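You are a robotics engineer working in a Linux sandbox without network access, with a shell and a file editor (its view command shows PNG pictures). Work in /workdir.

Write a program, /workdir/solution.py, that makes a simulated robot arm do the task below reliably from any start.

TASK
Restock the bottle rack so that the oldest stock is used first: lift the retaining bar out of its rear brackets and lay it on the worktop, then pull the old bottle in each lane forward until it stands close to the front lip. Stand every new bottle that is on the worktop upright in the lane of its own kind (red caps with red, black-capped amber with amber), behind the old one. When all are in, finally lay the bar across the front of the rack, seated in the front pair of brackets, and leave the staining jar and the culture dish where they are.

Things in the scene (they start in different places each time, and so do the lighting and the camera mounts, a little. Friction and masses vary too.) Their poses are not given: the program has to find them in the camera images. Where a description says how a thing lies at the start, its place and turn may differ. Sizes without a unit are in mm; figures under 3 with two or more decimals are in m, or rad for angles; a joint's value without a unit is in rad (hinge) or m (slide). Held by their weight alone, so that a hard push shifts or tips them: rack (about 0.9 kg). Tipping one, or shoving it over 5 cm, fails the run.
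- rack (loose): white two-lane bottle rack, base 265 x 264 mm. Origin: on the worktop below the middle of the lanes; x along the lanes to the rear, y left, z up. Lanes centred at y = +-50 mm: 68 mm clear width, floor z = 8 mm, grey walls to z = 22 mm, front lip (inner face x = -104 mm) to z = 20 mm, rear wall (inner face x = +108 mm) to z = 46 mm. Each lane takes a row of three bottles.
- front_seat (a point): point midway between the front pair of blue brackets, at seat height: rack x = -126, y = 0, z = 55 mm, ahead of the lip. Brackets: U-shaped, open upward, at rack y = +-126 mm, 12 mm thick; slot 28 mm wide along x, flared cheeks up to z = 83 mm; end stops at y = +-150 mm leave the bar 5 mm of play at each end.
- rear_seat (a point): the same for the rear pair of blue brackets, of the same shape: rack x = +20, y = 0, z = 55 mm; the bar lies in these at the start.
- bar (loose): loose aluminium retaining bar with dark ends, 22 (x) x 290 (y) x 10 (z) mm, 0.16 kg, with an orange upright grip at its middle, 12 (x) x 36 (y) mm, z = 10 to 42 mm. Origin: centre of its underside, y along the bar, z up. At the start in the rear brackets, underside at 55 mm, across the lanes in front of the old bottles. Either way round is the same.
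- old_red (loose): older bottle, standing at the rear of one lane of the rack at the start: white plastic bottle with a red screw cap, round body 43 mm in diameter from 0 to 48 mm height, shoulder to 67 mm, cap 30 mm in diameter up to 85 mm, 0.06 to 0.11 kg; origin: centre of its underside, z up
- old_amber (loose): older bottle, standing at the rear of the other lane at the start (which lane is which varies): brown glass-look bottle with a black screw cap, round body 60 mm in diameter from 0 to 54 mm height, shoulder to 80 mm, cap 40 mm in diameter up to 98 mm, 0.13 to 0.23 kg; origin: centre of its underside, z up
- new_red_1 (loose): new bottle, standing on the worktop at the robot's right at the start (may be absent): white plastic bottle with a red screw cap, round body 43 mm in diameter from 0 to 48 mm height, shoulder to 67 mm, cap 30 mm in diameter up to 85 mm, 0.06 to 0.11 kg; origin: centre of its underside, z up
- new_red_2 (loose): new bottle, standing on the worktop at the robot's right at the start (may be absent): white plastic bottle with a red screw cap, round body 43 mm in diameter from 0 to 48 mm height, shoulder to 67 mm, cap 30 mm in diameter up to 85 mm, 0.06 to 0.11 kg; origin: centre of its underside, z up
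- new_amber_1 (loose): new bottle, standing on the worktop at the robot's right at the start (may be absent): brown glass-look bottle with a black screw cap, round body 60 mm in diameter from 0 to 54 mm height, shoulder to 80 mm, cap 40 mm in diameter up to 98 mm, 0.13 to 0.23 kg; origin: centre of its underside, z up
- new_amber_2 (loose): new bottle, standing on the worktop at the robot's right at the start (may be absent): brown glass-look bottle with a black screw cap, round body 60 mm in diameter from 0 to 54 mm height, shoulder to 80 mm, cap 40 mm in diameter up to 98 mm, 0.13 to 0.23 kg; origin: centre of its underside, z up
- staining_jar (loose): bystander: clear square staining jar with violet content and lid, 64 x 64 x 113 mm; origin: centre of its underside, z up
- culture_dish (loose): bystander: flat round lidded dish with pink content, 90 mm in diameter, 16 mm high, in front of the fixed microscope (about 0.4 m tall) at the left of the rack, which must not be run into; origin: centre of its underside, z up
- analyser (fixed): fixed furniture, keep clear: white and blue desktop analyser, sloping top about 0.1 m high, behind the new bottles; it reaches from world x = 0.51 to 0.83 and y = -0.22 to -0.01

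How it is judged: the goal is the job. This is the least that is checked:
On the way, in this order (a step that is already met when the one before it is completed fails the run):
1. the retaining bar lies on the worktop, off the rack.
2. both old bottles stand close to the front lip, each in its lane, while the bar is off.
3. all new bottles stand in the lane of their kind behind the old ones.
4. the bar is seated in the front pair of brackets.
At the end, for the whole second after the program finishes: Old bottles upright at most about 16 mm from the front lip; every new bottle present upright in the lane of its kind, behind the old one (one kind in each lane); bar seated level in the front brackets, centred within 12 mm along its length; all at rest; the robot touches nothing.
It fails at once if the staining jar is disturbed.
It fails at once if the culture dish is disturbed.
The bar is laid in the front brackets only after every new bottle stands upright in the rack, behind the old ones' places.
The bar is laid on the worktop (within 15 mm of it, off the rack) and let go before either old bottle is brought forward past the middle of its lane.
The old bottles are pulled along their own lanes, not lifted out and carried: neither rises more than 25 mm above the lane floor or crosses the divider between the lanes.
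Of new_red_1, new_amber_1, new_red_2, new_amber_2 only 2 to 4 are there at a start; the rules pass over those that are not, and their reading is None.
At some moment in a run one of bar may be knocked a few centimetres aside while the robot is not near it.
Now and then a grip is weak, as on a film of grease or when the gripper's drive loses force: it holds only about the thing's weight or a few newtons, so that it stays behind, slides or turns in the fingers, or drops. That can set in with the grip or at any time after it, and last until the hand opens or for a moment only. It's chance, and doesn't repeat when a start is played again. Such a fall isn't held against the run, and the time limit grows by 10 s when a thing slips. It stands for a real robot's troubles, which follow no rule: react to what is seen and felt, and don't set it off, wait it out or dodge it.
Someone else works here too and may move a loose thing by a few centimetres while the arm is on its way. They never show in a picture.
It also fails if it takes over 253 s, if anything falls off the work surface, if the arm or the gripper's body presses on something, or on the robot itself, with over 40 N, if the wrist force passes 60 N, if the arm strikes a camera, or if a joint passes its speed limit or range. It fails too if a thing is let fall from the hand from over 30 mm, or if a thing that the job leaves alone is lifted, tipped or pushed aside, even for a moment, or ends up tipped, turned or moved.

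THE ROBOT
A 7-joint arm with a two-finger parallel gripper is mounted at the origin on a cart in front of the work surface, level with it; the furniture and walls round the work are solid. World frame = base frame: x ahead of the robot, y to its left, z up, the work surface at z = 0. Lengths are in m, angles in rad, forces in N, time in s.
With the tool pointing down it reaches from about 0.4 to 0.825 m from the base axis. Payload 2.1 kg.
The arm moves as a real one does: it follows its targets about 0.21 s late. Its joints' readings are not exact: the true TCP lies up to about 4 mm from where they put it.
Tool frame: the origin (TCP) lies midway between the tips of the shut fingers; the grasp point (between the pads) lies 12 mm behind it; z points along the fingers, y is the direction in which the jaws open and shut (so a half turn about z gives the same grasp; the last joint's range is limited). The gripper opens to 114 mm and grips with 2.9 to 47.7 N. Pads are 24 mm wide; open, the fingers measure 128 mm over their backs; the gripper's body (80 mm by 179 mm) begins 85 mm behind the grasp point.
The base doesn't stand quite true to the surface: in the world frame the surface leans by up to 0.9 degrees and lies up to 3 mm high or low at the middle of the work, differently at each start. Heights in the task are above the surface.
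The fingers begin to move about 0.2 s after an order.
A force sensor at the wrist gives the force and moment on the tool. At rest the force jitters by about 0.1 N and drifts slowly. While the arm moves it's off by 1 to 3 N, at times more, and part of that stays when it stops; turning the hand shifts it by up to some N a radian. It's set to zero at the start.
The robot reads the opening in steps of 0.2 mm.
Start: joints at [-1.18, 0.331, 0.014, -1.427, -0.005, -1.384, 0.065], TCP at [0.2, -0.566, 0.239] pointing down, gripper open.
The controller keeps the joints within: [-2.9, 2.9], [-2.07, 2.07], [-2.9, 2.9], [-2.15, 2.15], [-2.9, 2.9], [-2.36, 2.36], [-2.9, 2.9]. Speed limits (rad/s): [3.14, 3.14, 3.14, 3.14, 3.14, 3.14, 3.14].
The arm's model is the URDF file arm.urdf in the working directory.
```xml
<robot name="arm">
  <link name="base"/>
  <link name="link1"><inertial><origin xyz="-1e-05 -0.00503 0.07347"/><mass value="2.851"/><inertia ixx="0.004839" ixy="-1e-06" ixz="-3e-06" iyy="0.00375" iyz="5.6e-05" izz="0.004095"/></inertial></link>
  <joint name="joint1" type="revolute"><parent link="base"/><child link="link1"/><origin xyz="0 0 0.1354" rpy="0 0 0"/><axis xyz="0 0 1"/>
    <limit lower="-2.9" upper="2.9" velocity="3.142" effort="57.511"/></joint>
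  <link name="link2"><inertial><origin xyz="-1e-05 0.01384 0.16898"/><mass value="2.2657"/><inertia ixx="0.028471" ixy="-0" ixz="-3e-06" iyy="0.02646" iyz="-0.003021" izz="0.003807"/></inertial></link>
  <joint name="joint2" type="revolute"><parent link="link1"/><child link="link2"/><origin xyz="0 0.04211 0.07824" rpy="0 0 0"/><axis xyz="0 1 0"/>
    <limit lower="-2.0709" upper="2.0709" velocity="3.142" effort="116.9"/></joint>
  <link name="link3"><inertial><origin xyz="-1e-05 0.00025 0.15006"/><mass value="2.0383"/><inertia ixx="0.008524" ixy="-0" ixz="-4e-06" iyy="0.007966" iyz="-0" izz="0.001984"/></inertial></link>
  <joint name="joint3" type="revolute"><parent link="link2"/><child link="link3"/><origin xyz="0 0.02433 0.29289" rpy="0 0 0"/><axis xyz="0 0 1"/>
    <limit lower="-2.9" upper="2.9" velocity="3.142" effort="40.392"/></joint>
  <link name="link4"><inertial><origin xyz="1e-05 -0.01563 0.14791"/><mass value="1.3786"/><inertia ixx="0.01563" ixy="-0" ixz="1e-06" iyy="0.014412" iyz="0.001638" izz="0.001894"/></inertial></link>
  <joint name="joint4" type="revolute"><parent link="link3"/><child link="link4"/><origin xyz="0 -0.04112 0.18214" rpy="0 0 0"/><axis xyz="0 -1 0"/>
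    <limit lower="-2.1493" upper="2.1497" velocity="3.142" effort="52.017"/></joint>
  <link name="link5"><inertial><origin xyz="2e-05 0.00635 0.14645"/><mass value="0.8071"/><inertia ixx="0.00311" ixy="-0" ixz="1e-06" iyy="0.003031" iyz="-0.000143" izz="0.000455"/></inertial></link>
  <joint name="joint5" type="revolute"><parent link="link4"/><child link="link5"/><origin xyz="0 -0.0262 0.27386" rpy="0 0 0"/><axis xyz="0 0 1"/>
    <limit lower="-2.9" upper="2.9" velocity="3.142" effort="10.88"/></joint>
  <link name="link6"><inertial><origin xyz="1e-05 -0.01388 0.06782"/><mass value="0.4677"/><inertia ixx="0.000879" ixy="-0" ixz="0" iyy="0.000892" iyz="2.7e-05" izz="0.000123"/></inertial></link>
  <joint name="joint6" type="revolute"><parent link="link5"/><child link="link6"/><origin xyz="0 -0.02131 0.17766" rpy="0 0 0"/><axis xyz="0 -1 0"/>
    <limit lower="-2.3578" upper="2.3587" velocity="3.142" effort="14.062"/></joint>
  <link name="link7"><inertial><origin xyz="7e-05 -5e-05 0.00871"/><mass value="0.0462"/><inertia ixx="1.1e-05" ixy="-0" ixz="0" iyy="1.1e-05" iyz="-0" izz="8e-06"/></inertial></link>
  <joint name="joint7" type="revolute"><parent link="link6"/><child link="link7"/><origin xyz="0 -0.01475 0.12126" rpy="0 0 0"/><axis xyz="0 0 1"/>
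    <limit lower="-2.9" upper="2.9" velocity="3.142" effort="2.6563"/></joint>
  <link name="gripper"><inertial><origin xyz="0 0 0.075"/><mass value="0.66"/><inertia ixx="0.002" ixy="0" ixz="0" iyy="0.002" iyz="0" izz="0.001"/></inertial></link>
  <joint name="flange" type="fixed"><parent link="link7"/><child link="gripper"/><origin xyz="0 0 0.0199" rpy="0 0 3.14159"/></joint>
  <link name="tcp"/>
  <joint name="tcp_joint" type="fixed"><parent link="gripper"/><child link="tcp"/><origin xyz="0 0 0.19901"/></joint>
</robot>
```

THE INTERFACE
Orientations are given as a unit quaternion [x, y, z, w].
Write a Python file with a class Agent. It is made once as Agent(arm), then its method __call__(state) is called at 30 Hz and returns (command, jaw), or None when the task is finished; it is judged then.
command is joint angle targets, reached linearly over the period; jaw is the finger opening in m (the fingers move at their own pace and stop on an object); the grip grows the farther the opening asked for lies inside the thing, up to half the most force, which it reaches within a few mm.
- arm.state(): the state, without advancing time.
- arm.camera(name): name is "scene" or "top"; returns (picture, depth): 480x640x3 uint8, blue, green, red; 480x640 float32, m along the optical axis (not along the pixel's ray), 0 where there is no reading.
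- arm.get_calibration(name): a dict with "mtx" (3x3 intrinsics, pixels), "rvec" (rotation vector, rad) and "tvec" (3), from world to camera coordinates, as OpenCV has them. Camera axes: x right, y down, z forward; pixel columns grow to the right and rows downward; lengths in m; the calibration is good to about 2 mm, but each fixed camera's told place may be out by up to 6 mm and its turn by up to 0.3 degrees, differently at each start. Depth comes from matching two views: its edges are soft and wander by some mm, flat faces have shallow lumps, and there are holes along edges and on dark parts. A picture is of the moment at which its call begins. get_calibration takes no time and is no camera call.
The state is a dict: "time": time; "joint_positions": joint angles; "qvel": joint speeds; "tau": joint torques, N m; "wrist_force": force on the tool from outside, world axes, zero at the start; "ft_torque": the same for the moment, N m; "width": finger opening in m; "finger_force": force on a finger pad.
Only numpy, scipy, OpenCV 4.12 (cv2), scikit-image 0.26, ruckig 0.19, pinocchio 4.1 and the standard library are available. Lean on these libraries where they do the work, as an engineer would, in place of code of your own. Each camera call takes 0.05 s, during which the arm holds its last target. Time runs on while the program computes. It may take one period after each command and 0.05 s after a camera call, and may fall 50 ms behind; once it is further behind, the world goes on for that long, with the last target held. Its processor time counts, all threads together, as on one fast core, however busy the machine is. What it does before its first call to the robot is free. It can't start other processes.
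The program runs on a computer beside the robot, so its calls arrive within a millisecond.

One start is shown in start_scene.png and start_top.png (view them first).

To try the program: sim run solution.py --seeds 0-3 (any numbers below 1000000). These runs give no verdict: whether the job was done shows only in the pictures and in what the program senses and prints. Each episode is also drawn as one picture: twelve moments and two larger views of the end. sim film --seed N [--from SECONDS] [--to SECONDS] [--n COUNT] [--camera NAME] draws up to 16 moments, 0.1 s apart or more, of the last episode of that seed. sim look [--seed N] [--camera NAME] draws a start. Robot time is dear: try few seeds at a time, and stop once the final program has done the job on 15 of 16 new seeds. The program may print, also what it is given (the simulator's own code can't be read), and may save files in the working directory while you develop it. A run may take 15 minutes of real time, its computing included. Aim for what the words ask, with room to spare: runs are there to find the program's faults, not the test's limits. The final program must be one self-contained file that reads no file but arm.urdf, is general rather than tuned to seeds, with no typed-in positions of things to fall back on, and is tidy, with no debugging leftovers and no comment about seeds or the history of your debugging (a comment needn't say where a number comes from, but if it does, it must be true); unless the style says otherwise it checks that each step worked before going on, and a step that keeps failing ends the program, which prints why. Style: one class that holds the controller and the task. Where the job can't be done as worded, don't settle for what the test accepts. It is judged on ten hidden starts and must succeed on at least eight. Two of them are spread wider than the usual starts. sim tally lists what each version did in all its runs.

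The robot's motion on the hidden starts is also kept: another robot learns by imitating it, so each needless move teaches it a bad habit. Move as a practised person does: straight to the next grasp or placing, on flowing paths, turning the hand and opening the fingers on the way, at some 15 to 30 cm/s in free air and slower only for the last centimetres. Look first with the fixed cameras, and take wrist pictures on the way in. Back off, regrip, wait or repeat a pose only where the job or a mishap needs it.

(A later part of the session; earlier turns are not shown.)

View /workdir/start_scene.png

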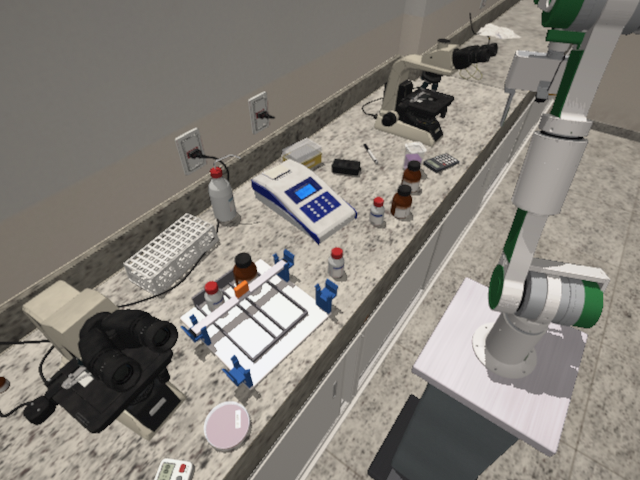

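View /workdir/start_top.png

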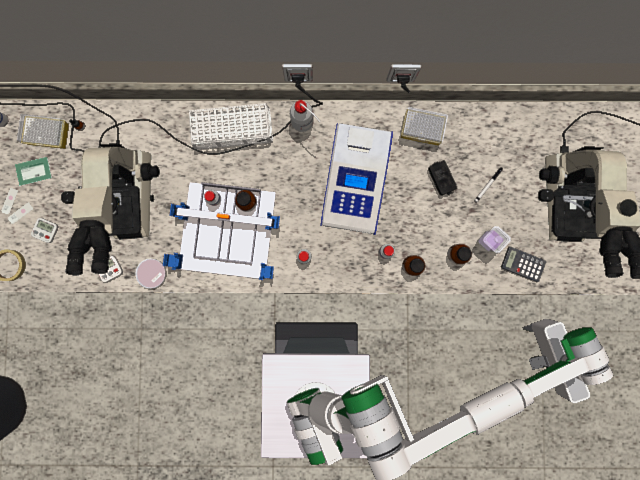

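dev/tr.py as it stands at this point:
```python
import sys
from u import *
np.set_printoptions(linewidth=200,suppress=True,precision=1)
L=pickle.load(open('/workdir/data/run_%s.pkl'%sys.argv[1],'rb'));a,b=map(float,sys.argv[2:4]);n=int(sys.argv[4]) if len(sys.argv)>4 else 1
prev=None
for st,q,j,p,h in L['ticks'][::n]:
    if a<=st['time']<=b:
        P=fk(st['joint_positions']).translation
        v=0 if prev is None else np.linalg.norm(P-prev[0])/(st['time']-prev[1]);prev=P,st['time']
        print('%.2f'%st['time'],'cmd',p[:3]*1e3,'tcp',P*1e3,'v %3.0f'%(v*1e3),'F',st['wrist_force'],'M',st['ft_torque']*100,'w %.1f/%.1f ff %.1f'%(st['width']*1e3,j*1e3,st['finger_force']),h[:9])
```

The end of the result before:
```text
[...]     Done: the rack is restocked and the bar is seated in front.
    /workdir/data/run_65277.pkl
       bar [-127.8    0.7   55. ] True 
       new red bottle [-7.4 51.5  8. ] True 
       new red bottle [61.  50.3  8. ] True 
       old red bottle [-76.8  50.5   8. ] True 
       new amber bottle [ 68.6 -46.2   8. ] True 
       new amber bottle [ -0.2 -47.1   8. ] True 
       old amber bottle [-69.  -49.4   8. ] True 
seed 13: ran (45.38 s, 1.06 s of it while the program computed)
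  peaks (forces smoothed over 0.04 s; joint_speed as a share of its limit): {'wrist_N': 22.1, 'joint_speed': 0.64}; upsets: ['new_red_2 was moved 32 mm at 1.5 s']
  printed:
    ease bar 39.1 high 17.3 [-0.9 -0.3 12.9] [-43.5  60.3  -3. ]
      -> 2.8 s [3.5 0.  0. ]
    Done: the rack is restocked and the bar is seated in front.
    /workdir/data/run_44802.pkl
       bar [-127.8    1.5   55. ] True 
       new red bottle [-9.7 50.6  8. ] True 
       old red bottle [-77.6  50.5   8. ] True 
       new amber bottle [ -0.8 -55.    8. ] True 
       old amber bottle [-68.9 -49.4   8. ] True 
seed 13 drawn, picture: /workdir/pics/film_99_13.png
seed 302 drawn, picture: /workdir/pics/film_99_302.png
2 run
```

```bash
cd /workdir; python3 dev/tr.py 65277 57.9 62.6 2| cut -c1-130; echo; python3 dev/tr.py 44802 38.8 42.2 2| cut -c1-130; python3 dev/tr.py 44802 23.4 25.4 2| cut -c1-130
```

View /workdir/pics/film_99_302.png

```text
57.95 cmd [445.3 192.5 108.8] tcp [447.5 185.6 136.3] v   0 F [-0.8  0.  -1.3] M [1.6 3.  0.2] w 35.9/29.0 ff 23.8 bar
58.02 cmd [445.3 192.5 102.8] tcp [446.9 187.4 125.7] v 162 F [-1.2  1.5 -0.8] M [0.3 2.1 0.5] w 35.9/29.0 ff 23.8 bar
58.08 cmd [445.3 192.5  99.3] tcp [446.6 188.4 115.4] v 156 F [-0.8  1.2 -2.2] M [-0.6  1.3 -1.1] w 35.9/29.0 ff 23.8 bar
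58.15 cmd [445.3 192.5  96.6] tcp [446.3 188.9 106.5] v 134 F [-1.   1.7 -1.5] M [-0.6  1.5 -1.4] w 35.9/29.0 ff 23.8 bar
58.22 cmd [445.3 192.5  93.9] tcp [446.2 189.2  99.1] v 110 F [-0.7  1.  -2. ] M [-1.   2.6 -0.1] w 35.9/29.0 ff 23.8 bar
58.28 cmd [445.3 192.5  91.3] tcp [443.9 189.1  93.2] v  95 F [-4.2 -0.1  0.8] M [-3.9 87.6 -0.3] w 35.9/29.0 ff 23.8 bar
58.35 cmd [444.  190.4 104.1] tcp [442.9 189.   90.9] v  37 F [-11.4  -1.4  23.7] M [-63.8 199.4   3.6] w 35.9/29.0 ff 23.9 bar
58.42 cmd [444.  190.4 105.8] tcp [442.9 189.   90.9] v   1 F [-12.5  -1.9  26.5] M [-77.  226.7   3.2] w 35.9/29.0 ff 23.9 bar
58.48 cmd [444.  190.4 107.9] tcp [442.9 189.   91. ] v   2 F [-9.6 -1.5 17.2] M [-70.3 176.9   1. ] w 35.9/29.0 ff 23.9 bar
58.55 cmd [444.  190.4 108.8] tcp [442.8 189.   91.2] v   3 F [-5.4 -0.7  7.8] M [-54.7  97.6  -0.5] w 35.9/29.0 ff 23.9 bar
58.62 cmd [444.  190.5 108.8] tcp [442.7 189.   91.3] v   3 F [-2.3  0.3  1.3] M [-32.5  27.9   0.3] w 35.9/29.0 ff 23.9 bar
58.68 cmd [443.4 191.  108.8] tcp [442.5 188.8  91.7] v   7 F [-0.6  0.2 -0.8] M [-8.3 -1.7  0.6] w 35.9/29.0 ff 23.8 bar
58.75 cmd [442.4 191.9 108.8] tcp [442.  188.5  92.1] v  12 F [-0.5  0.4 -1.8] M [-1.4  2.7 -1.1] w 35.9/29.0 ff 23.8 bar
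58.82 cmd [441.9 192.4 108.8] tcp [441.7 188.2  93. ] v  15 F [-0.4  0.2 -1.6] M [-1.4  1.3 -1. ] w 35.9/29.0 ff 23.8 bar
58.88 cmd [441.8 192.4 108.8] tcp [441.8 188.   94. ] v  15 F [-0.9  0.1 -1.8] M [-1.8  2.7 -0.3] w 35.9/29.0 ff 23.8 bar
58.95 cmd [441.8 192.4 108.8] tcp [442.2 188.   94.9] v  15 F [-1.2  0.4 -2.1] M [ 0.1  3.3 -1.1] w 35.9/29.0 ff 23.8 bar
59.02 cmd [441.8 192.4 108.8] tcp [442.1 188.5  95.7] v  14 F [-0.9  0.7 -1.6] M [-1.1  2.8  0.4] w 35.9/29.0 ff 23.8 bar
59.08 cmd [441.8 192.4 108.5] tcp [442.  189.4  96.2] v  14 F [-0.7  0.3 -1.8] M [ 0.3  2.  -0.4] w 35.9/29.0 ff 23.8 bar
59.15 cmd [441.8 192.4 106.7] tcp [442.  190.   96.5] v  10 F [-1.1  0.4 -1.9] M [-1.1 -0.1  1.4] w 35.9/29.0 ff 23.8 bar
59.22 cmd [441.8 192.4 104.1] tcp [442.  190.5  96.6] v   8 F [-1.   0.4 -1.7] M [-3.6  1.5 -0.2] w 35.9/29.0 ff 23.8 bar
59.28 cmd [441.8 192.4 101.4] tcp [442.2 191.   96.5] v   8 F [-0.7 -0.1 -2.2] M [-0.3  0.7 -1. ] w 35.9/29.0 ff 23.8 bar
59.35 cmd [441.8 192.4  98.7] tcp [442.5 191.5  95.8] v  13 F [-0.8  0.2 -2.1] M [0.8 0.3 0.6] w 35.9/29.0 ff 23.8 bar
59.42 cmd [441.8 192.4  96.1] tcp [442.2 191.5  94.2] v  24 F [-1.2  0.4 -1.9] M [-1.6  1.4 -1.2] w 35.9/29.0 ff 23.8 bar
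59.48 cmd [441.8 192.4  93.4] tcp [441.7 191.4  91.7] v  39 F [-1.8  1.6  0.8] M [-15.4   4.   -0.2] w 35.9/29.0 ff 23.9 bar
59.55 cmd [442.9 192.5 103.9] tcp [442.  191.1  90.8] v  14 F [-4.7 -0.8 14.5] M [-42.5  65.2  -2.1] w 35.9/29.0 ff 23.9 bar
59.62 cmd [442.9 192.5 105.5] tcp [442.  191.1  90.7] v   1 F [-5.8 -0.9 17.1] M [-46.7  83.9   0.9] w 35.9/29.0 ff 23.9 bar
59.68 cmd [442.9 192.5 107.6] tcp [442.1 191.1  90.8] v   1 F [-4.8 -1.7 12.7] M [-49.2  72.1  -1.5] w 35.9/29.0 ff 23.9 bar
59.75 cmd [442.9 192.5 108.5] tcp [442.  191.1  91. ] v   2 F [-2.4 -0.5  5.2] M [-38.3  24.7  -0.3] w 35.9/29.0 ff 23.9 bar
59.82 cmd [443.  192.5 108.6] tcp [441.7 191.   91.1] v   6 F [-0.4  0.4  0.6] M [-31.   -9.5  -0. ] w 35.9/29.0 ff 23.9 bar
59.88 cmd [443.8 192.5 108.6] tcp [440.4 190.8  91.5] v  21 F [-1.   0.6 -1. ] M [-8.3 -2.9  1. ] w 35.9/29.0 ff 23.8 bar
59.95 cmd [445.9 192.5 108.6] tcp [439.6 190.3  91.9] v  15 F [-1.1  0.3 -1.8] M [-4.7  6.4 -0.2] w 35.9/29.0 ff 23.8 bar
60.02 cmd [448.  192.5 108.6] tcp [440.1 190.5  92.7] v  16 F [-1.7  0.7 -1.9] M [-4.4  1.5 -1.1] w 35.9/29.0 ff 23.8 bar
60.08 cmd [448.8 192.6 108.6] tcp [441.5 191.1  94.2] v  31 F [-0.9 -0.4 -2.2] M [-2.3  3.2 -0.9] w 35.9/29.0 ff 23.8 bar
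60.15 cmd [448.8 192.6 108.6] tcp [443.5 191.7  95.8] v  40 F [-0.2  0.7 -1.9] M [-1.6  1.4  0.1] w 35.9/29.0 ff 23.8 bar
60.22 cmd [448.8 192.6 108.6] tcp [445.3 192.   96.6] v  30 F [-1.   0.7 -1.4] M [ 0.4  9.1 -0.5] w 35.9/29.0 ff 23.9 bar
60.28 cmd [448.8 192.6 108.6] tcp [445.5 191.9  96.6] v   4 F [-2.   0.6 -0.8] M [ 2.4 30.  -1.1] w 35.9/29.0 ff 23.9 bar
60.35 cmd [448.8 192.6 108.5] tcp [445.5 192.   96.5] v   3 F [-2.5  0.2 -0.5] M [-9.1 45.4 -1. ] w 35.9/29.0 ff 23.9 bar
60.42 cmd [448.8 192.6 107.6] tcp [445.4 192.4  96.2] v   7 F [-2.9  0.7 -0.2] M [-9.9 53.7 -0.8] w 35.9/29.0 ff 23.9 bar
60.48 cmd [448.8 192.6 105.2] tcp [445.5 192.4  96.1] v   2 F [-4.1  0.7  1.3] M [-2.  79.1 -0.4] w 35.9/29.0 ff 23.9 bar
60.55 cmd [448.8 192.6 102.5] tcp [445.3 192.2  95.7] v   7 F [-5.1  0.4  1.9] M [ 5.2 95.3  0. ] w 35.9/29.0 ff 23.9 bar
60.62 cmd [448.8 192.6  99.8] tcp [445.1 192.1  94.9] v  13 F [-7.5  0.1  3.7] M [ -0.  142.1   1.6] w 35.9/29.0 ff 23.9 bar
60.68 cmd [445.8 193.6 106.6] tcp [444.7 192.2  93.9] v  17 F [-9.7 -0.1  6.2] M [-11.5 193.    0.5] w 35.9/29.0 ff 23.9 bar
60.75 cmd [445.8 193.6 107.5] tcp [445.3 192.5  92.5] v  24 F [-8.9  0.1  4.1] M [-12.3 173.4  -0.7] w 35.9/29.0 ff 23.9 bar
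60.82 cmd [445.8 193.6 109.6] tcp [446.7 192.7  92.3] v  21 F [-4.6  0.2 -0.4] M [-12.3  86.8  -2.2] w 35.9/29.0 ff 23.9 bar
60.88 cmd [445.8 193.6 111.3] tcp [446.6 192.7  92.3] v   2 F [-3.2  0.6 -1.1] M [-5.7 51.8 -2.3] w 35.9/29.0 ff 23.9 bar
60.95 cmd [445.8 193.6 111.5] tcp [446.4 192.4  92.6] v   7 F [-0.6  1.3 -2.4] M [-1.4  1.6 -2.9] w 35.9/29.0 ff 23.8 bar
61.02 cmd [445.6 193.6 111.5] tcp [446.  191.9  94. ] v  23 F [-0.8  0.6 -1.9] M [-3.8  1.3 -0.8] w 35.9/29.0 ff 23.8 bar
61.08 cmd [444.  193.3 111.5] tcp [445.8 191.5  95.5] v  23 F [-0.6  0.6 -1.6] M [-2.4  1.5 -1. ] w 35.9/29.0 ff 23.8 bar
61.15 cmd [441.4 192.9 111.5] tcp [445.7 191.2  96.7] v  18 F [-0.5  0.7 -1.7] M [-2.5  1.1 -0.1] w 35.9/29.0 ff 23.8 bar
61.22 cmd [439.1 192.5 111.5] tcp [445.7 190.9  98. ] v  20 F [-0.7  0.4 -2. ] M [-4.   1.7 -1.7] w 35.9/29.0 ff 23.8 bar
61.28 cmd [438.4 192.4 111.5] tcp [445.8 191.8  99.5] v  27 F [-0.8  1.1 -2. ] M [-1.   0.5 -1.3] w 35.9/29.0 ff 23.8 bar
61.35 cmd [438.3 192.4 111.5] tcp [445.5 192.6 100. ] v  16 F [ 0.2  1.4 -1.6] M [ 3.2 -9.5 -0.6] w 35.9/29.0 ff 23.8 bar
61.42 cmd [438.3 192.4 111.5] tcp [442.1 191.8  99.9] v  52 F [ 0.5  1.3 -1.7] M [-2.5  2.7 -2.1] w 35.9/29.0 ff 23.8 bar
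61.48 cmd [438.3 192.4 111.5] tcp [438.6 190.7  99.6] v  56 F [-1.5  0.1 -1.3] M [-10.1  18.2  -0.5] w 35.9/29.0 ff 23.8 bar
61.55 cmd [438.3 192.4 111.2] tcp [438.3 190.9  99.3] v   7 F [-0.8  0.9 -2. ] M [-2.1  0.4  0.2] w 35.9/29.0 ff 23.8 bar
61.62 cmd [438.3 192.4 109.4] tcp [437.9 191.1  99.3] v   6 F [-0.8  0.8 -1.4] M [-0.9  1.5 -1.1] w 35.9/29.0 ff 23.8 bar
61.68 cmd [438.3 192.4 106.8] tcp [437.5 191.   99. ] v   7 F [-0.6  0.7 -1.8] M [-2.3  3.5 -1.6] w 35.9/29.0 ff 23.8 bar
61.75 cmd [438.3 192.4 104.1] tcp [437.5 191.1  98.4] v   8 F [-1.   0.1 -1.3] M [-1.7  2.4 -0.6] w 35.9/29.0 ff 23.8 bar
61.82 cmd [438.3 192.4 101.5] tcp [437.6 191.2  97.7] v  11 F [-0.8 -0.  -1.5] M [-0.6  2.3 -0.7] w 35.9/29.0 ff 23.8 bar
61.88 cmd [438.3 192.4  98.8] tcp [437.8 191.3  96.3] v  22 F [-0.6  0.6 -1.4] M [-0.6  0.9 -1.3] w 35.9/29.0 ff 23.8 bar
61.95 cmd [438.3 192.4  96.1] tcp [437.6 191.3  93.9] v  36 F [-0.7  0.6 -1.4] M [-1.3  3.8 -0.5] w 35.9/29.0 ff 23.8 bar
62.02 cmd [438.3 192.4  93.5] tcp [437.5 191.2  91.1] v  42 F [-0.8  1.  -2. ] M [-1.2  1.6 -0.7] w 35.9/29.0 ff 23.8 bar
62.08 cmd [438.3 192.4  90.8] tcp [437.5 191.2  88.2] v  43 F [-1.3  0.7 -2. ] M [-2.6  1.3 -2.7] w 35.9/29.0 ff 23.8 bar
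62.15 cmd [438.3 192.4  88.1] tcp [437.4 191.2  85.3] v  43 F [-0.5  0.1 -1.5] M [-1.9  1.  -0.4] w 35.9/29.0 ff 23.8 bar
62.22 cmd [438.3 192.4  86.1] tcp [437.4 191.1  82.5] v  43 F [-1.   0.7 -1.1] M [-0.7  1.2  0.9] w 35.9/29.0 ff 23.8 bar
62.28 cmd [438.3 192.4  85.6] tcp [437.4 191.1  79.7] v  42 F [-1.6  0.7 -1.2] M [-1.7  0.3 -1. ] w 35.9/29.0 ff 23.8 bar
62.35 cmd [438.3 192.4  85.6] tcp [437.4 191.1  77.2] v  37 F [-0.9  0.9 -1.5] M [-3.1 -0.5 -0.7] w 35.9/60.0 ff 23.8 
62.42 cmd [438.3 192.4  85.6] tcp [437.4 191.1  75.4] v  27 F [-0.4  0.5 -1.7] M [-2.7  0.8  0.1] w 35.9/60.0 ff 23.8 
62.48 cmd [438.3 192.4  85.6] tcp [437.4 191.1  74.3] v  16 F [-0.6  0.5 -1.9] M [-0.5  1.   0.1] w 35.9/60.0 ff 23.8 

38.83 cmd [430.6 284.6 100.8] tcp [433.5 281.7 123.8] v   0 F [ 0.9  0.2 -0.7] M [ 1.1  0.4 -0.5] w 11.9/5.0 ff 23.8 bar
38.90 cmd [430.6 284.6  97.9] tcp [432.7 282.2 114. ] v 146 F [ 1.4  0.5 -1.4] M [-2.   1.2 -2.1] w 11.9/5.0 ff 23.8 bar
38.97 cmd [430.6 284.6  95.3] tcp [432.4 282.7 105.8] v 124 F [ 1.2  0.6 -1.6] M [-0.4 -0.5 -3.1] w 11.9/5.0 ff 23.8 bar
39.03 cmd [430.6 284.6  92.6] tcp [432.  283.   99.2] v 100 F [ 1.5  0.4 -1.9] M [-2.8 -0.1 -3.9] w 11.9/5.0 ff 23.8 bar
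39.10 cmd [430.6 284.6  89.9] tcp [432.  283.2  94.1] v  76 F [1.7 1.5 1.4] M [-20.7 -10.9  -3.3] w 11.9/5.0 ff 23.8 bar
39.17 cmd [432.  284.2 103.2] tcp [432.4 283.3  93.3] v  15 F [-2.6 -1.4 20.3] M [-55.8 104.6  -1.4] w 11.9/5.0 ff 23.9 bar
39.23 cmd [432.  284.2 104.9] tcp [432.5 283.3  93.2] v   2 F [-3.7 -2.  22.7] M [-63.6 127.8  -0.1] w 11.9/5.0 ff 23.9 bar
39.30 cmd [432.  284.2 107. ] tcp [432.4 283.3  93.3] v   2 F [-2.6 -1.1 16.5] M [-57.5  94.3   0. ] w 11.9/5.0 ff 23.9 bar
39.37 cmd [432.  284.2 107.9] tcp [432.3 283.3  93.5] v   3 F [-0.6  0.3  8.5] M [-37.8  35.   -3.6] w 11.9/5.0 ff 23.9 bar
39.43 cmd [432.  284.2 107.9] tcp [432.3 283.3  93.6] v   2 F [1.2 0.8 2.3] M [-24.2  -9.8  -3.8] w 11.9/5.0 ff 23.8 bar
39.50 cmd [431.2 284.3 107.9] tcp [432.2 283.3  93.8] v   2 F [1.1 0.5 0. ] M [-24.9 -13.4  -0. ] w 11.9/5.0 ff 23.8 bar
39.57 cmd [429.3 284.5 107.9] tcp [432.  283.3  94.2] v   8 F [ 1.   0.4 -1.6] M [ -1.5 -11.3  -0.9] w 11.9/5.0 ff 23.8 bar
39.63 cmd [427.6 284.7 107.9] tcp [431.6 282.9  95. ] v  14 F [ 0.9  0.8 -1.8] M [ -2.3 -12.   -0.7] w 11.9/5.0 ff 23.8 bar
39.70 cmd [427.1 284.8 107.9] tcp [431.1 282.8  96. ] v  17 F [ 0.6  0.6 -1.6] M [-3.2 -4.2 -1.3] w 11.9/5.0 ff 23.8 bar
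39.77 cmd [427.1 284.8 107.9] tcp [430.5 283.2  97.3] v  22 F [ 0.3  1.2 -1.7] M [-1.7 -0.7 -2.1] w 11.9/5.0 ff 23.8 bar
39.83 cmd [427.1 284.8 107.9] tcp [429.9 284.   98.4] v  23 F [ 0.4  0.8 -1.7] M [-2.9 -2.1 -2.4] w 11.9/5.0 ff 23.8 bar
39.90 cmd [427.1 284.8 107.9] tcp [429.5 285.3  99.1] v  22 F [ 1.4  0.8 -1.5] M [-6.1 -4.5 -2.1] w 11.9/5.0 ff 23.8 bar
39.97 cmd [427.1 284.8 107.6] tcp [429.4 285.5  99.3] v   5 F [ 1.2  0.4 -1.2] M [ -0.8 -13.9  -1.6] w 11.9/5.0 ff 23.8 bar
40.03 cmd [427.1 284.8 105.8] tcp [429.3 285.3  99.3] v   3 F [ 1.7  0.9 -1.2] M [  1.2 -25.6  -2.1] w 11.9/5.0 ff 23.8 bar
40.10 cmd [427.1 284.8 103.2] tcp [429.3 285.2  99.3] v   3 F [ 2.2  0.9 -0.6] M [  3.8 -36.9  -1.3] w 11.9/5.0 ff 23.8 bar
40.17 cmd [427.1 284.8 100.5] tcp [429.4 284.7  98.9] v   9 F [ 2.6  1.1 -0.1] M [  3.5 -41.7   1.3] w 11.9/5.0 ff 23.8 bar
40.23 cmd [427.1 284.8  97.8] tcp [429.7 283.6  98.1] v  21 F [ 2.2  1.7 -0.4] M [  1.6 -40.1   6.6] w 11.9/5.0 ff 23.8 bar
40.30 cmd [427.1 284.8  95.2] tcp [430.3 282.   96.7] v  33 F [2.4 0.5 0.8] M [  0.5 -35.6  -1.3] w 11.9/5.0 ff 23.8 bar
40.37 cmd [427.1 284.8  92.5] tcp [431.2 281.8  94.7] v  33 F [4.2 0.7 1.3] M [ -6.1 -69.7  -3. ] w 11.9/5.0 ff 23.8 bar
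40.43 cmd [431.4 282.6 103. ] tcp [431.8 281.7  93.5] v  20 F [ 2.2  0.7 13.8] M [-28.5 -23.   -0.7] w 11.9/5.0 ff 23.9 bar
40.50 cmd [431.4 282.6 104. ] tcp [431.8 281.7  93.4] v   2 F [ 1.5  0.5 20.3] M [-25.   -3.8  -0.1] w 11.9/5.0 ff 23.9 bar
40.57 cmd [431.4 282.6 106.1] tcp [431.8 281.7  93.5] v   2 F [ 1.7  0.3 14.1] M [-28.5 -10.6  -1.2] w 11.9/5.0 ff 23.9 bar
40.63 cmd [431.4 282.6 107.7] tcp [431.8 281.7  93.6] v   1 F [1.9 0.2 8.5] M [-30.8 -19.5  -1.8] w 11.9/5.0 ff 23.9 bar
40.70 cmd [431.4 282.6 108. ] tcp [431.8 281.7  93.7] v   2 F [4.1 0.9 1.5] M [-19.8 -76.8  -2.6] w 11.9/5.0 ff 23.8 bar
40.77 cmd [431.6 282.8 108. ] tcp [431.5 281.2  94.2] v  11 F [ 4.5  0.6 -0.6] M [  7.5 -87.7  -2.7] w 11.9/5.0 ff 23.9 bar
40.83 cmd [432.7 283.4 108. ] tcp [431.1 280.6  94.9] v  15 F [ 4.1  0.8 -0.8] M [  5.6 -79.8  -2.3] w 11.9/5.0 ff 23.9 bar
40.90 cmd [433.8 284.1 108. ] tcp [430.9 280.4  95.5] v  11 F [ 3.7  0.5 -0.7] M [ -0.6 -68.9  -1.6] w 11.9/5.0 ff 23.8 bar
40.97 cmd [434.1 284.3 108. ] tcp [430.6 280.4  96.2] v  11 F [ 3.   0.3 -1.2] M [ -9.6 -45.2  -1.5] w 11.9/5.0 ff 23.8 bar
41.03 cmd [434.1 284.3 108. ] tcp [430.4 281.3  96.9] v  18 F [ 1.9 -0.2 -1.8] M [-15.7 -26.5  -1.5] w 11.9/5.0 ff 23.8 bar
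41.10 cmd [434.1 284.3 108. ] tcp [430.3 283.2  97.6] v  31 F [ 1.5  0.9 -1.4] M [-11.9 -17.5  10.4] w 11.9/5.0 ff 23.9 bar
41.17 cmd [434.1 284.3 108. ] tcp [430.7 283.9  98. ] v  13 F [ 0.8  0.5 -1.8] M [-2.5 -1.6 -0.4] w 11.9/5.0 ff 23.8 bar
41.23 cmd [434.1 284.3 107.7] tcp [430.9 284.4  98.1] v   7 F [ 0.5  0.1 -1.7] M [-2.7 -0.9 -0.7] w 11.9/5.0 ff 23.8 bar
41.30 cmd [434.1 284.3 105.9] tcp [431.  285.   98.2] v  10 F [-0.1  0.9 -1.6] M [ 5.   4.4 -1.1] w 11.9/5.0 ff 23.8 bar
41.37 cmd [434.1 284.3 103.3] tcp [431.8 284.4  98.2] v  15 F [ 0.7  0.1 -1.5] M [-1.7 -1.3 -1.7] w 11.9/5.0 ff 23.8 bar
41.43 cmd [434.1 284.3 100.6] tcp [432.3 284.2  97.6] v  12 F [ 0.3  0.7 -1.4] M [ 0.1 -0.6 -1.1] w 11.9/5.0 ff 23.8 bar
41.50 cmd [434.1 284.3  97.9] tcp [432.7 283.9  96.7] v  16 F [ 0.4  0.2 -1.8] M [-0.8 -1.3 -1.4] w 11.9/5.0 ff 23.8 bar
41.57 cmd [434.1 284.3  95.3] tcp [433.6 284.1  95.4] v  23 F [-0.3  0.1 -1.7] M [-3.2  3.8 -0.9] w 11.9/5.0 ff 23.8 bar
41.63 cmd [434.1 284.3  92.6] tcp [435.6 285.2  93.5] v  45 F [ 0.3  0.7 -2.2] M [-0.2 -1.4 -2.4] w 11.9/5.0 ff 23.8 bar
41.70 cmd [434.1 284.3  89.9] tcp [436.6 285.7  90.9] v  43 F [ 0.4  1.2 -1.8] M [ 4.6 -6.9 -1.3] w 11.9/5.0 ff 23.8 bar
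41.77 cmd [434.1 284.3  87.3] tcp [435.4 284.7  87.9] v  50 F [ 0.8  0.9 -2. ] M [-1.3 -0.5 -0.7] w 11.9/5.0 ff 23.8 bar
41.83 cmd [434.1 284.3  85.8] tcp [434.6 283.8  85. ] v  47 F [-0.   0.2 -0.9] M [-2.2 -6.9 -1.5] w 11.9/5.0 ff 23.8 bar
41.90 cmd [434.1 284.3  85.7] tcp [434.6 283.8  82.2] v  42 F [ 0.4  1.3 -1. ] M [-1.8 -3.5 -0.6] w 11.9/5.0 ff 23.8 bar
41.97 cmd [434.1 284.3  85.7] tcp [434.6 283.8  79.9] v  35 F [ 1.1  0.9 -1.9] M [-0.9 -4.3 -2.8] w 11.9/36.0 ff 23.8 
42.03 cmd [434.1 284.3  85.7] tcp [434.5 283.7  78.3] v  24 F [ 0.9  0.7 -1.5] M [-1.5 -2.3 -1.9] w 11.9/36.0 ff 23.8 
42.20 cmd [434.1 284.3  85.7] tcp [434.4 283.6  77. ] v   8 F [1.  1.2 0.1] M [-0.2  0.7 -2.2] w 16.5/36.0 ff 0.0 
23.40 cmd [559.5 217.4 152.2] tcp [552.6 192.5 166.5] v   0 F [ 1.5 -0.8 -3. ] M [ 4.5 -5.   4.8] w 58.9/53.0 ff 23.8 new amber
23.47 cmd [559.7 217.9 137.9] tcp [555.3 201.7 161.5] v 162 F [ 1.2 -1.5 -2.6] M [ 4.3 -4.1  4. ] w 58.9/53.0 ff 23.8 new amber
23.53 cmd [559.7 217.9 123.2] tcp [557.4 208.3 153.7] v 157 F [ 0.8 -1.7 -1.9] M [4.5 0.1 4.2] w 58.9/53.0 ff 23.8 new amber
23.60 cmd [559.7 217.9 108.6] tcp [559.8 213.  144.8] v 156 F [-0.1 -1.3 -1.2] M [ 0.9 -1.7  3.6] w 58.9/53.0 ff 23.8 new amber
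23.67 cmd [559.7 217.9  94.2] tcp [562.1 216.2 133.2] v 183 F [ 1.8 -1.6 -2.3] M [ 4.5 -7.   3.1] w 58.9/53.0 ff 23.8 new amber
23.73 cmd [559.7 217.9  81.4] tcp [562.1 217.4 119.9] v 201 F [ 1.  -1.8 -2.1] M [ 1.4 -0.   3.4] w 58.9/53.0 ff 23.8 new amber
23.80 cmd [559.7 217.9  71.9] tcp [562.4 218.2 106. ] v 208 F [ 1.2 -1.7 -3. ] M [ 0.2 -1.3  3.9] w 58.9/53.0 ff 23.8 new amber
23.87 cmd [559.7 217.9  65.9] tcp [562.3 218.7  92.5] v 203 F [ 0.6 -2.3 -3.3] M [ 0.6 -1.8  3.8] w 58.9/53.0 ff 23.8 new amber
23.93 cmd [559.7 217.9  62.3] tcp [562.  218.9  80.3] v 183 F [ 0.1 -2.3 -2.5] M [ 0.3 -1.5  3.1] w 58.9/53.0 ff 23.8 new amber
24.00 cmd [559.7 217.9  59.7] tcp [561.7 218.9  70.4] v 150 F [ 1.8 -1.6 -1.9] M [ 1.3 -0.9  3. ] w 58.9/53.0 ff 23.8 new amber
24.07 cmd [559.7 217.9  57. ] tcp [561.2 218.8  62.7] v 116 F [ 1.9 -1.2 -3.1] M [-0.4 -1.8  1.9] w 58.9/53.0 ff 23.8 new amber
24.13 cmd [559.7 217.9  54.3] tcp [560.7 218.6  56.9] v  86 F [ 0.6 -1.  -2.2] M [-0.9 -1.3  2.9] w 58.9/53.0 ff 23.8 new amber
24.20 cmd [559.7 217.9  51.7] tcp [560.5 218.3  52.6] v  66 F [ 0.5 -1.5 -2. ] M [-0.7 -0.5  2.8] w 58.9/53.0 ff 23.8 new amber
24.27 cmd [559.7 217.9  49.6] tcp [560.3 218.1  48.9] v  55 F [ 1.1 -0.9 -0.6] M [ 7.6 -0.5  3.4] w 58.9/53.0 ff 23.8 new amber
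24.33 cmd [559.7 217.9  49.2] tcp [560.5 218.8  46. ] v  45 F [ 1.5  0.4 -1.6] M [20.7 -4.3  3.7] w 58.9/53.0 ff 23.8 new amber
24.40 cmd [559.7 217.9  49.2] tcp [560.1 219.   43.2] v  44 F [ 1.1  0.4 -1.1] M [29.3 -4.9  4.9] w 58.9/84.0 ff 23.8 
24.47 cmd [559.7 217.9  49.2] tcp [559.8 219.   41.1] v  30 F [ 1.   0.4 -1.4] M [35.8 -4.4  2.5] w 58.9/84.0 ff 23.8 
24.53 cmd [559.7 217.9  49.2] tcp [559.6 219.   39.9] v  19 F [ 1.3  0.5 -1.5] M [38.7 -5.2  2.2] w 58.9/84.0 ff 23.8 
24.76 cmd [559.7 217.9  49.5] tcp [559.6 216.4  38.7] v  13 F [ 0.6 -1.4 -0.1] M [ 0.3 -0.9  2.3] w 74.6/84.0 ff 0.0 
24.82 cmd [559.7 217.9  51.5] tcp [559.6 216.5  38.6] v   3 F [ 0.5 -1.2 -0.2] M [ 0.3 -2.   3.3] w 81.5/84.0 ff 0.0 
24.89 cmd [559.7 217.9  56.9] tcp [559.5 216.9  38.5] v   6 F [ 0.7 -1.3 -0.1] M [-0.8 -3.5  4.3] w 83.4/84.0 ff 0.0 
24.96 cmd [559.7 217.9  65.8] tcp [559.5 217.   38.5] v   2 F [ 0.9 -0.6 -0.2] M [ 0.3 -2.5  5. ] w 83.9/84.0 ff 0.0 
25.02 cmd [559.7 217.9  78. ] tcp [557.9 216.1  38.8] v  29 F [ 1.1 -1.  -0.6] M [-0.4 -1.6  4.2] w 83.9/84.0 ff 0.0 
25.09 cmd [559.7 217.9  92.3] tcp [555.7 215.3  42.3] v  62 F [ 0.7 -0.7 -1.1] M [ 0.5 -1.2  3. ] w 83.9/84.0 ff 0.0 
25.16 cmd [559.7 217.9 106.9] tcp [554.9 215.2  50.4] v 123 F [-0.3 -1.   0.1] M [-1.9  3.3  3.5] w 84.1/67.0 ff 0.0 
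25.23 cmd [559.5 217.1 121.4] tcp [557.  216.   61.6] v 171 F [ 0.1 -1.9 -0.5] M [-0.1 -2.1  3.9] w 84.1/67.0 ff 0.0 
25.29 cmd [558.9 214.1 134.2] tcp [559.5 217.3  74.2] v 194 F [ 2.2 -0.2 -0.1] M [ 6.  -9.8  2.6] w 84.1/67.0 ff 0.0 
25.36 cmd [557.5 207.9 143.8] tcp [559.6 217.3  87.6] v 200 F [ 0.8 -0.9 -1. ] M [ 1.5 -2.2  3.2] w 84.1/67.0 ff 0.0
```

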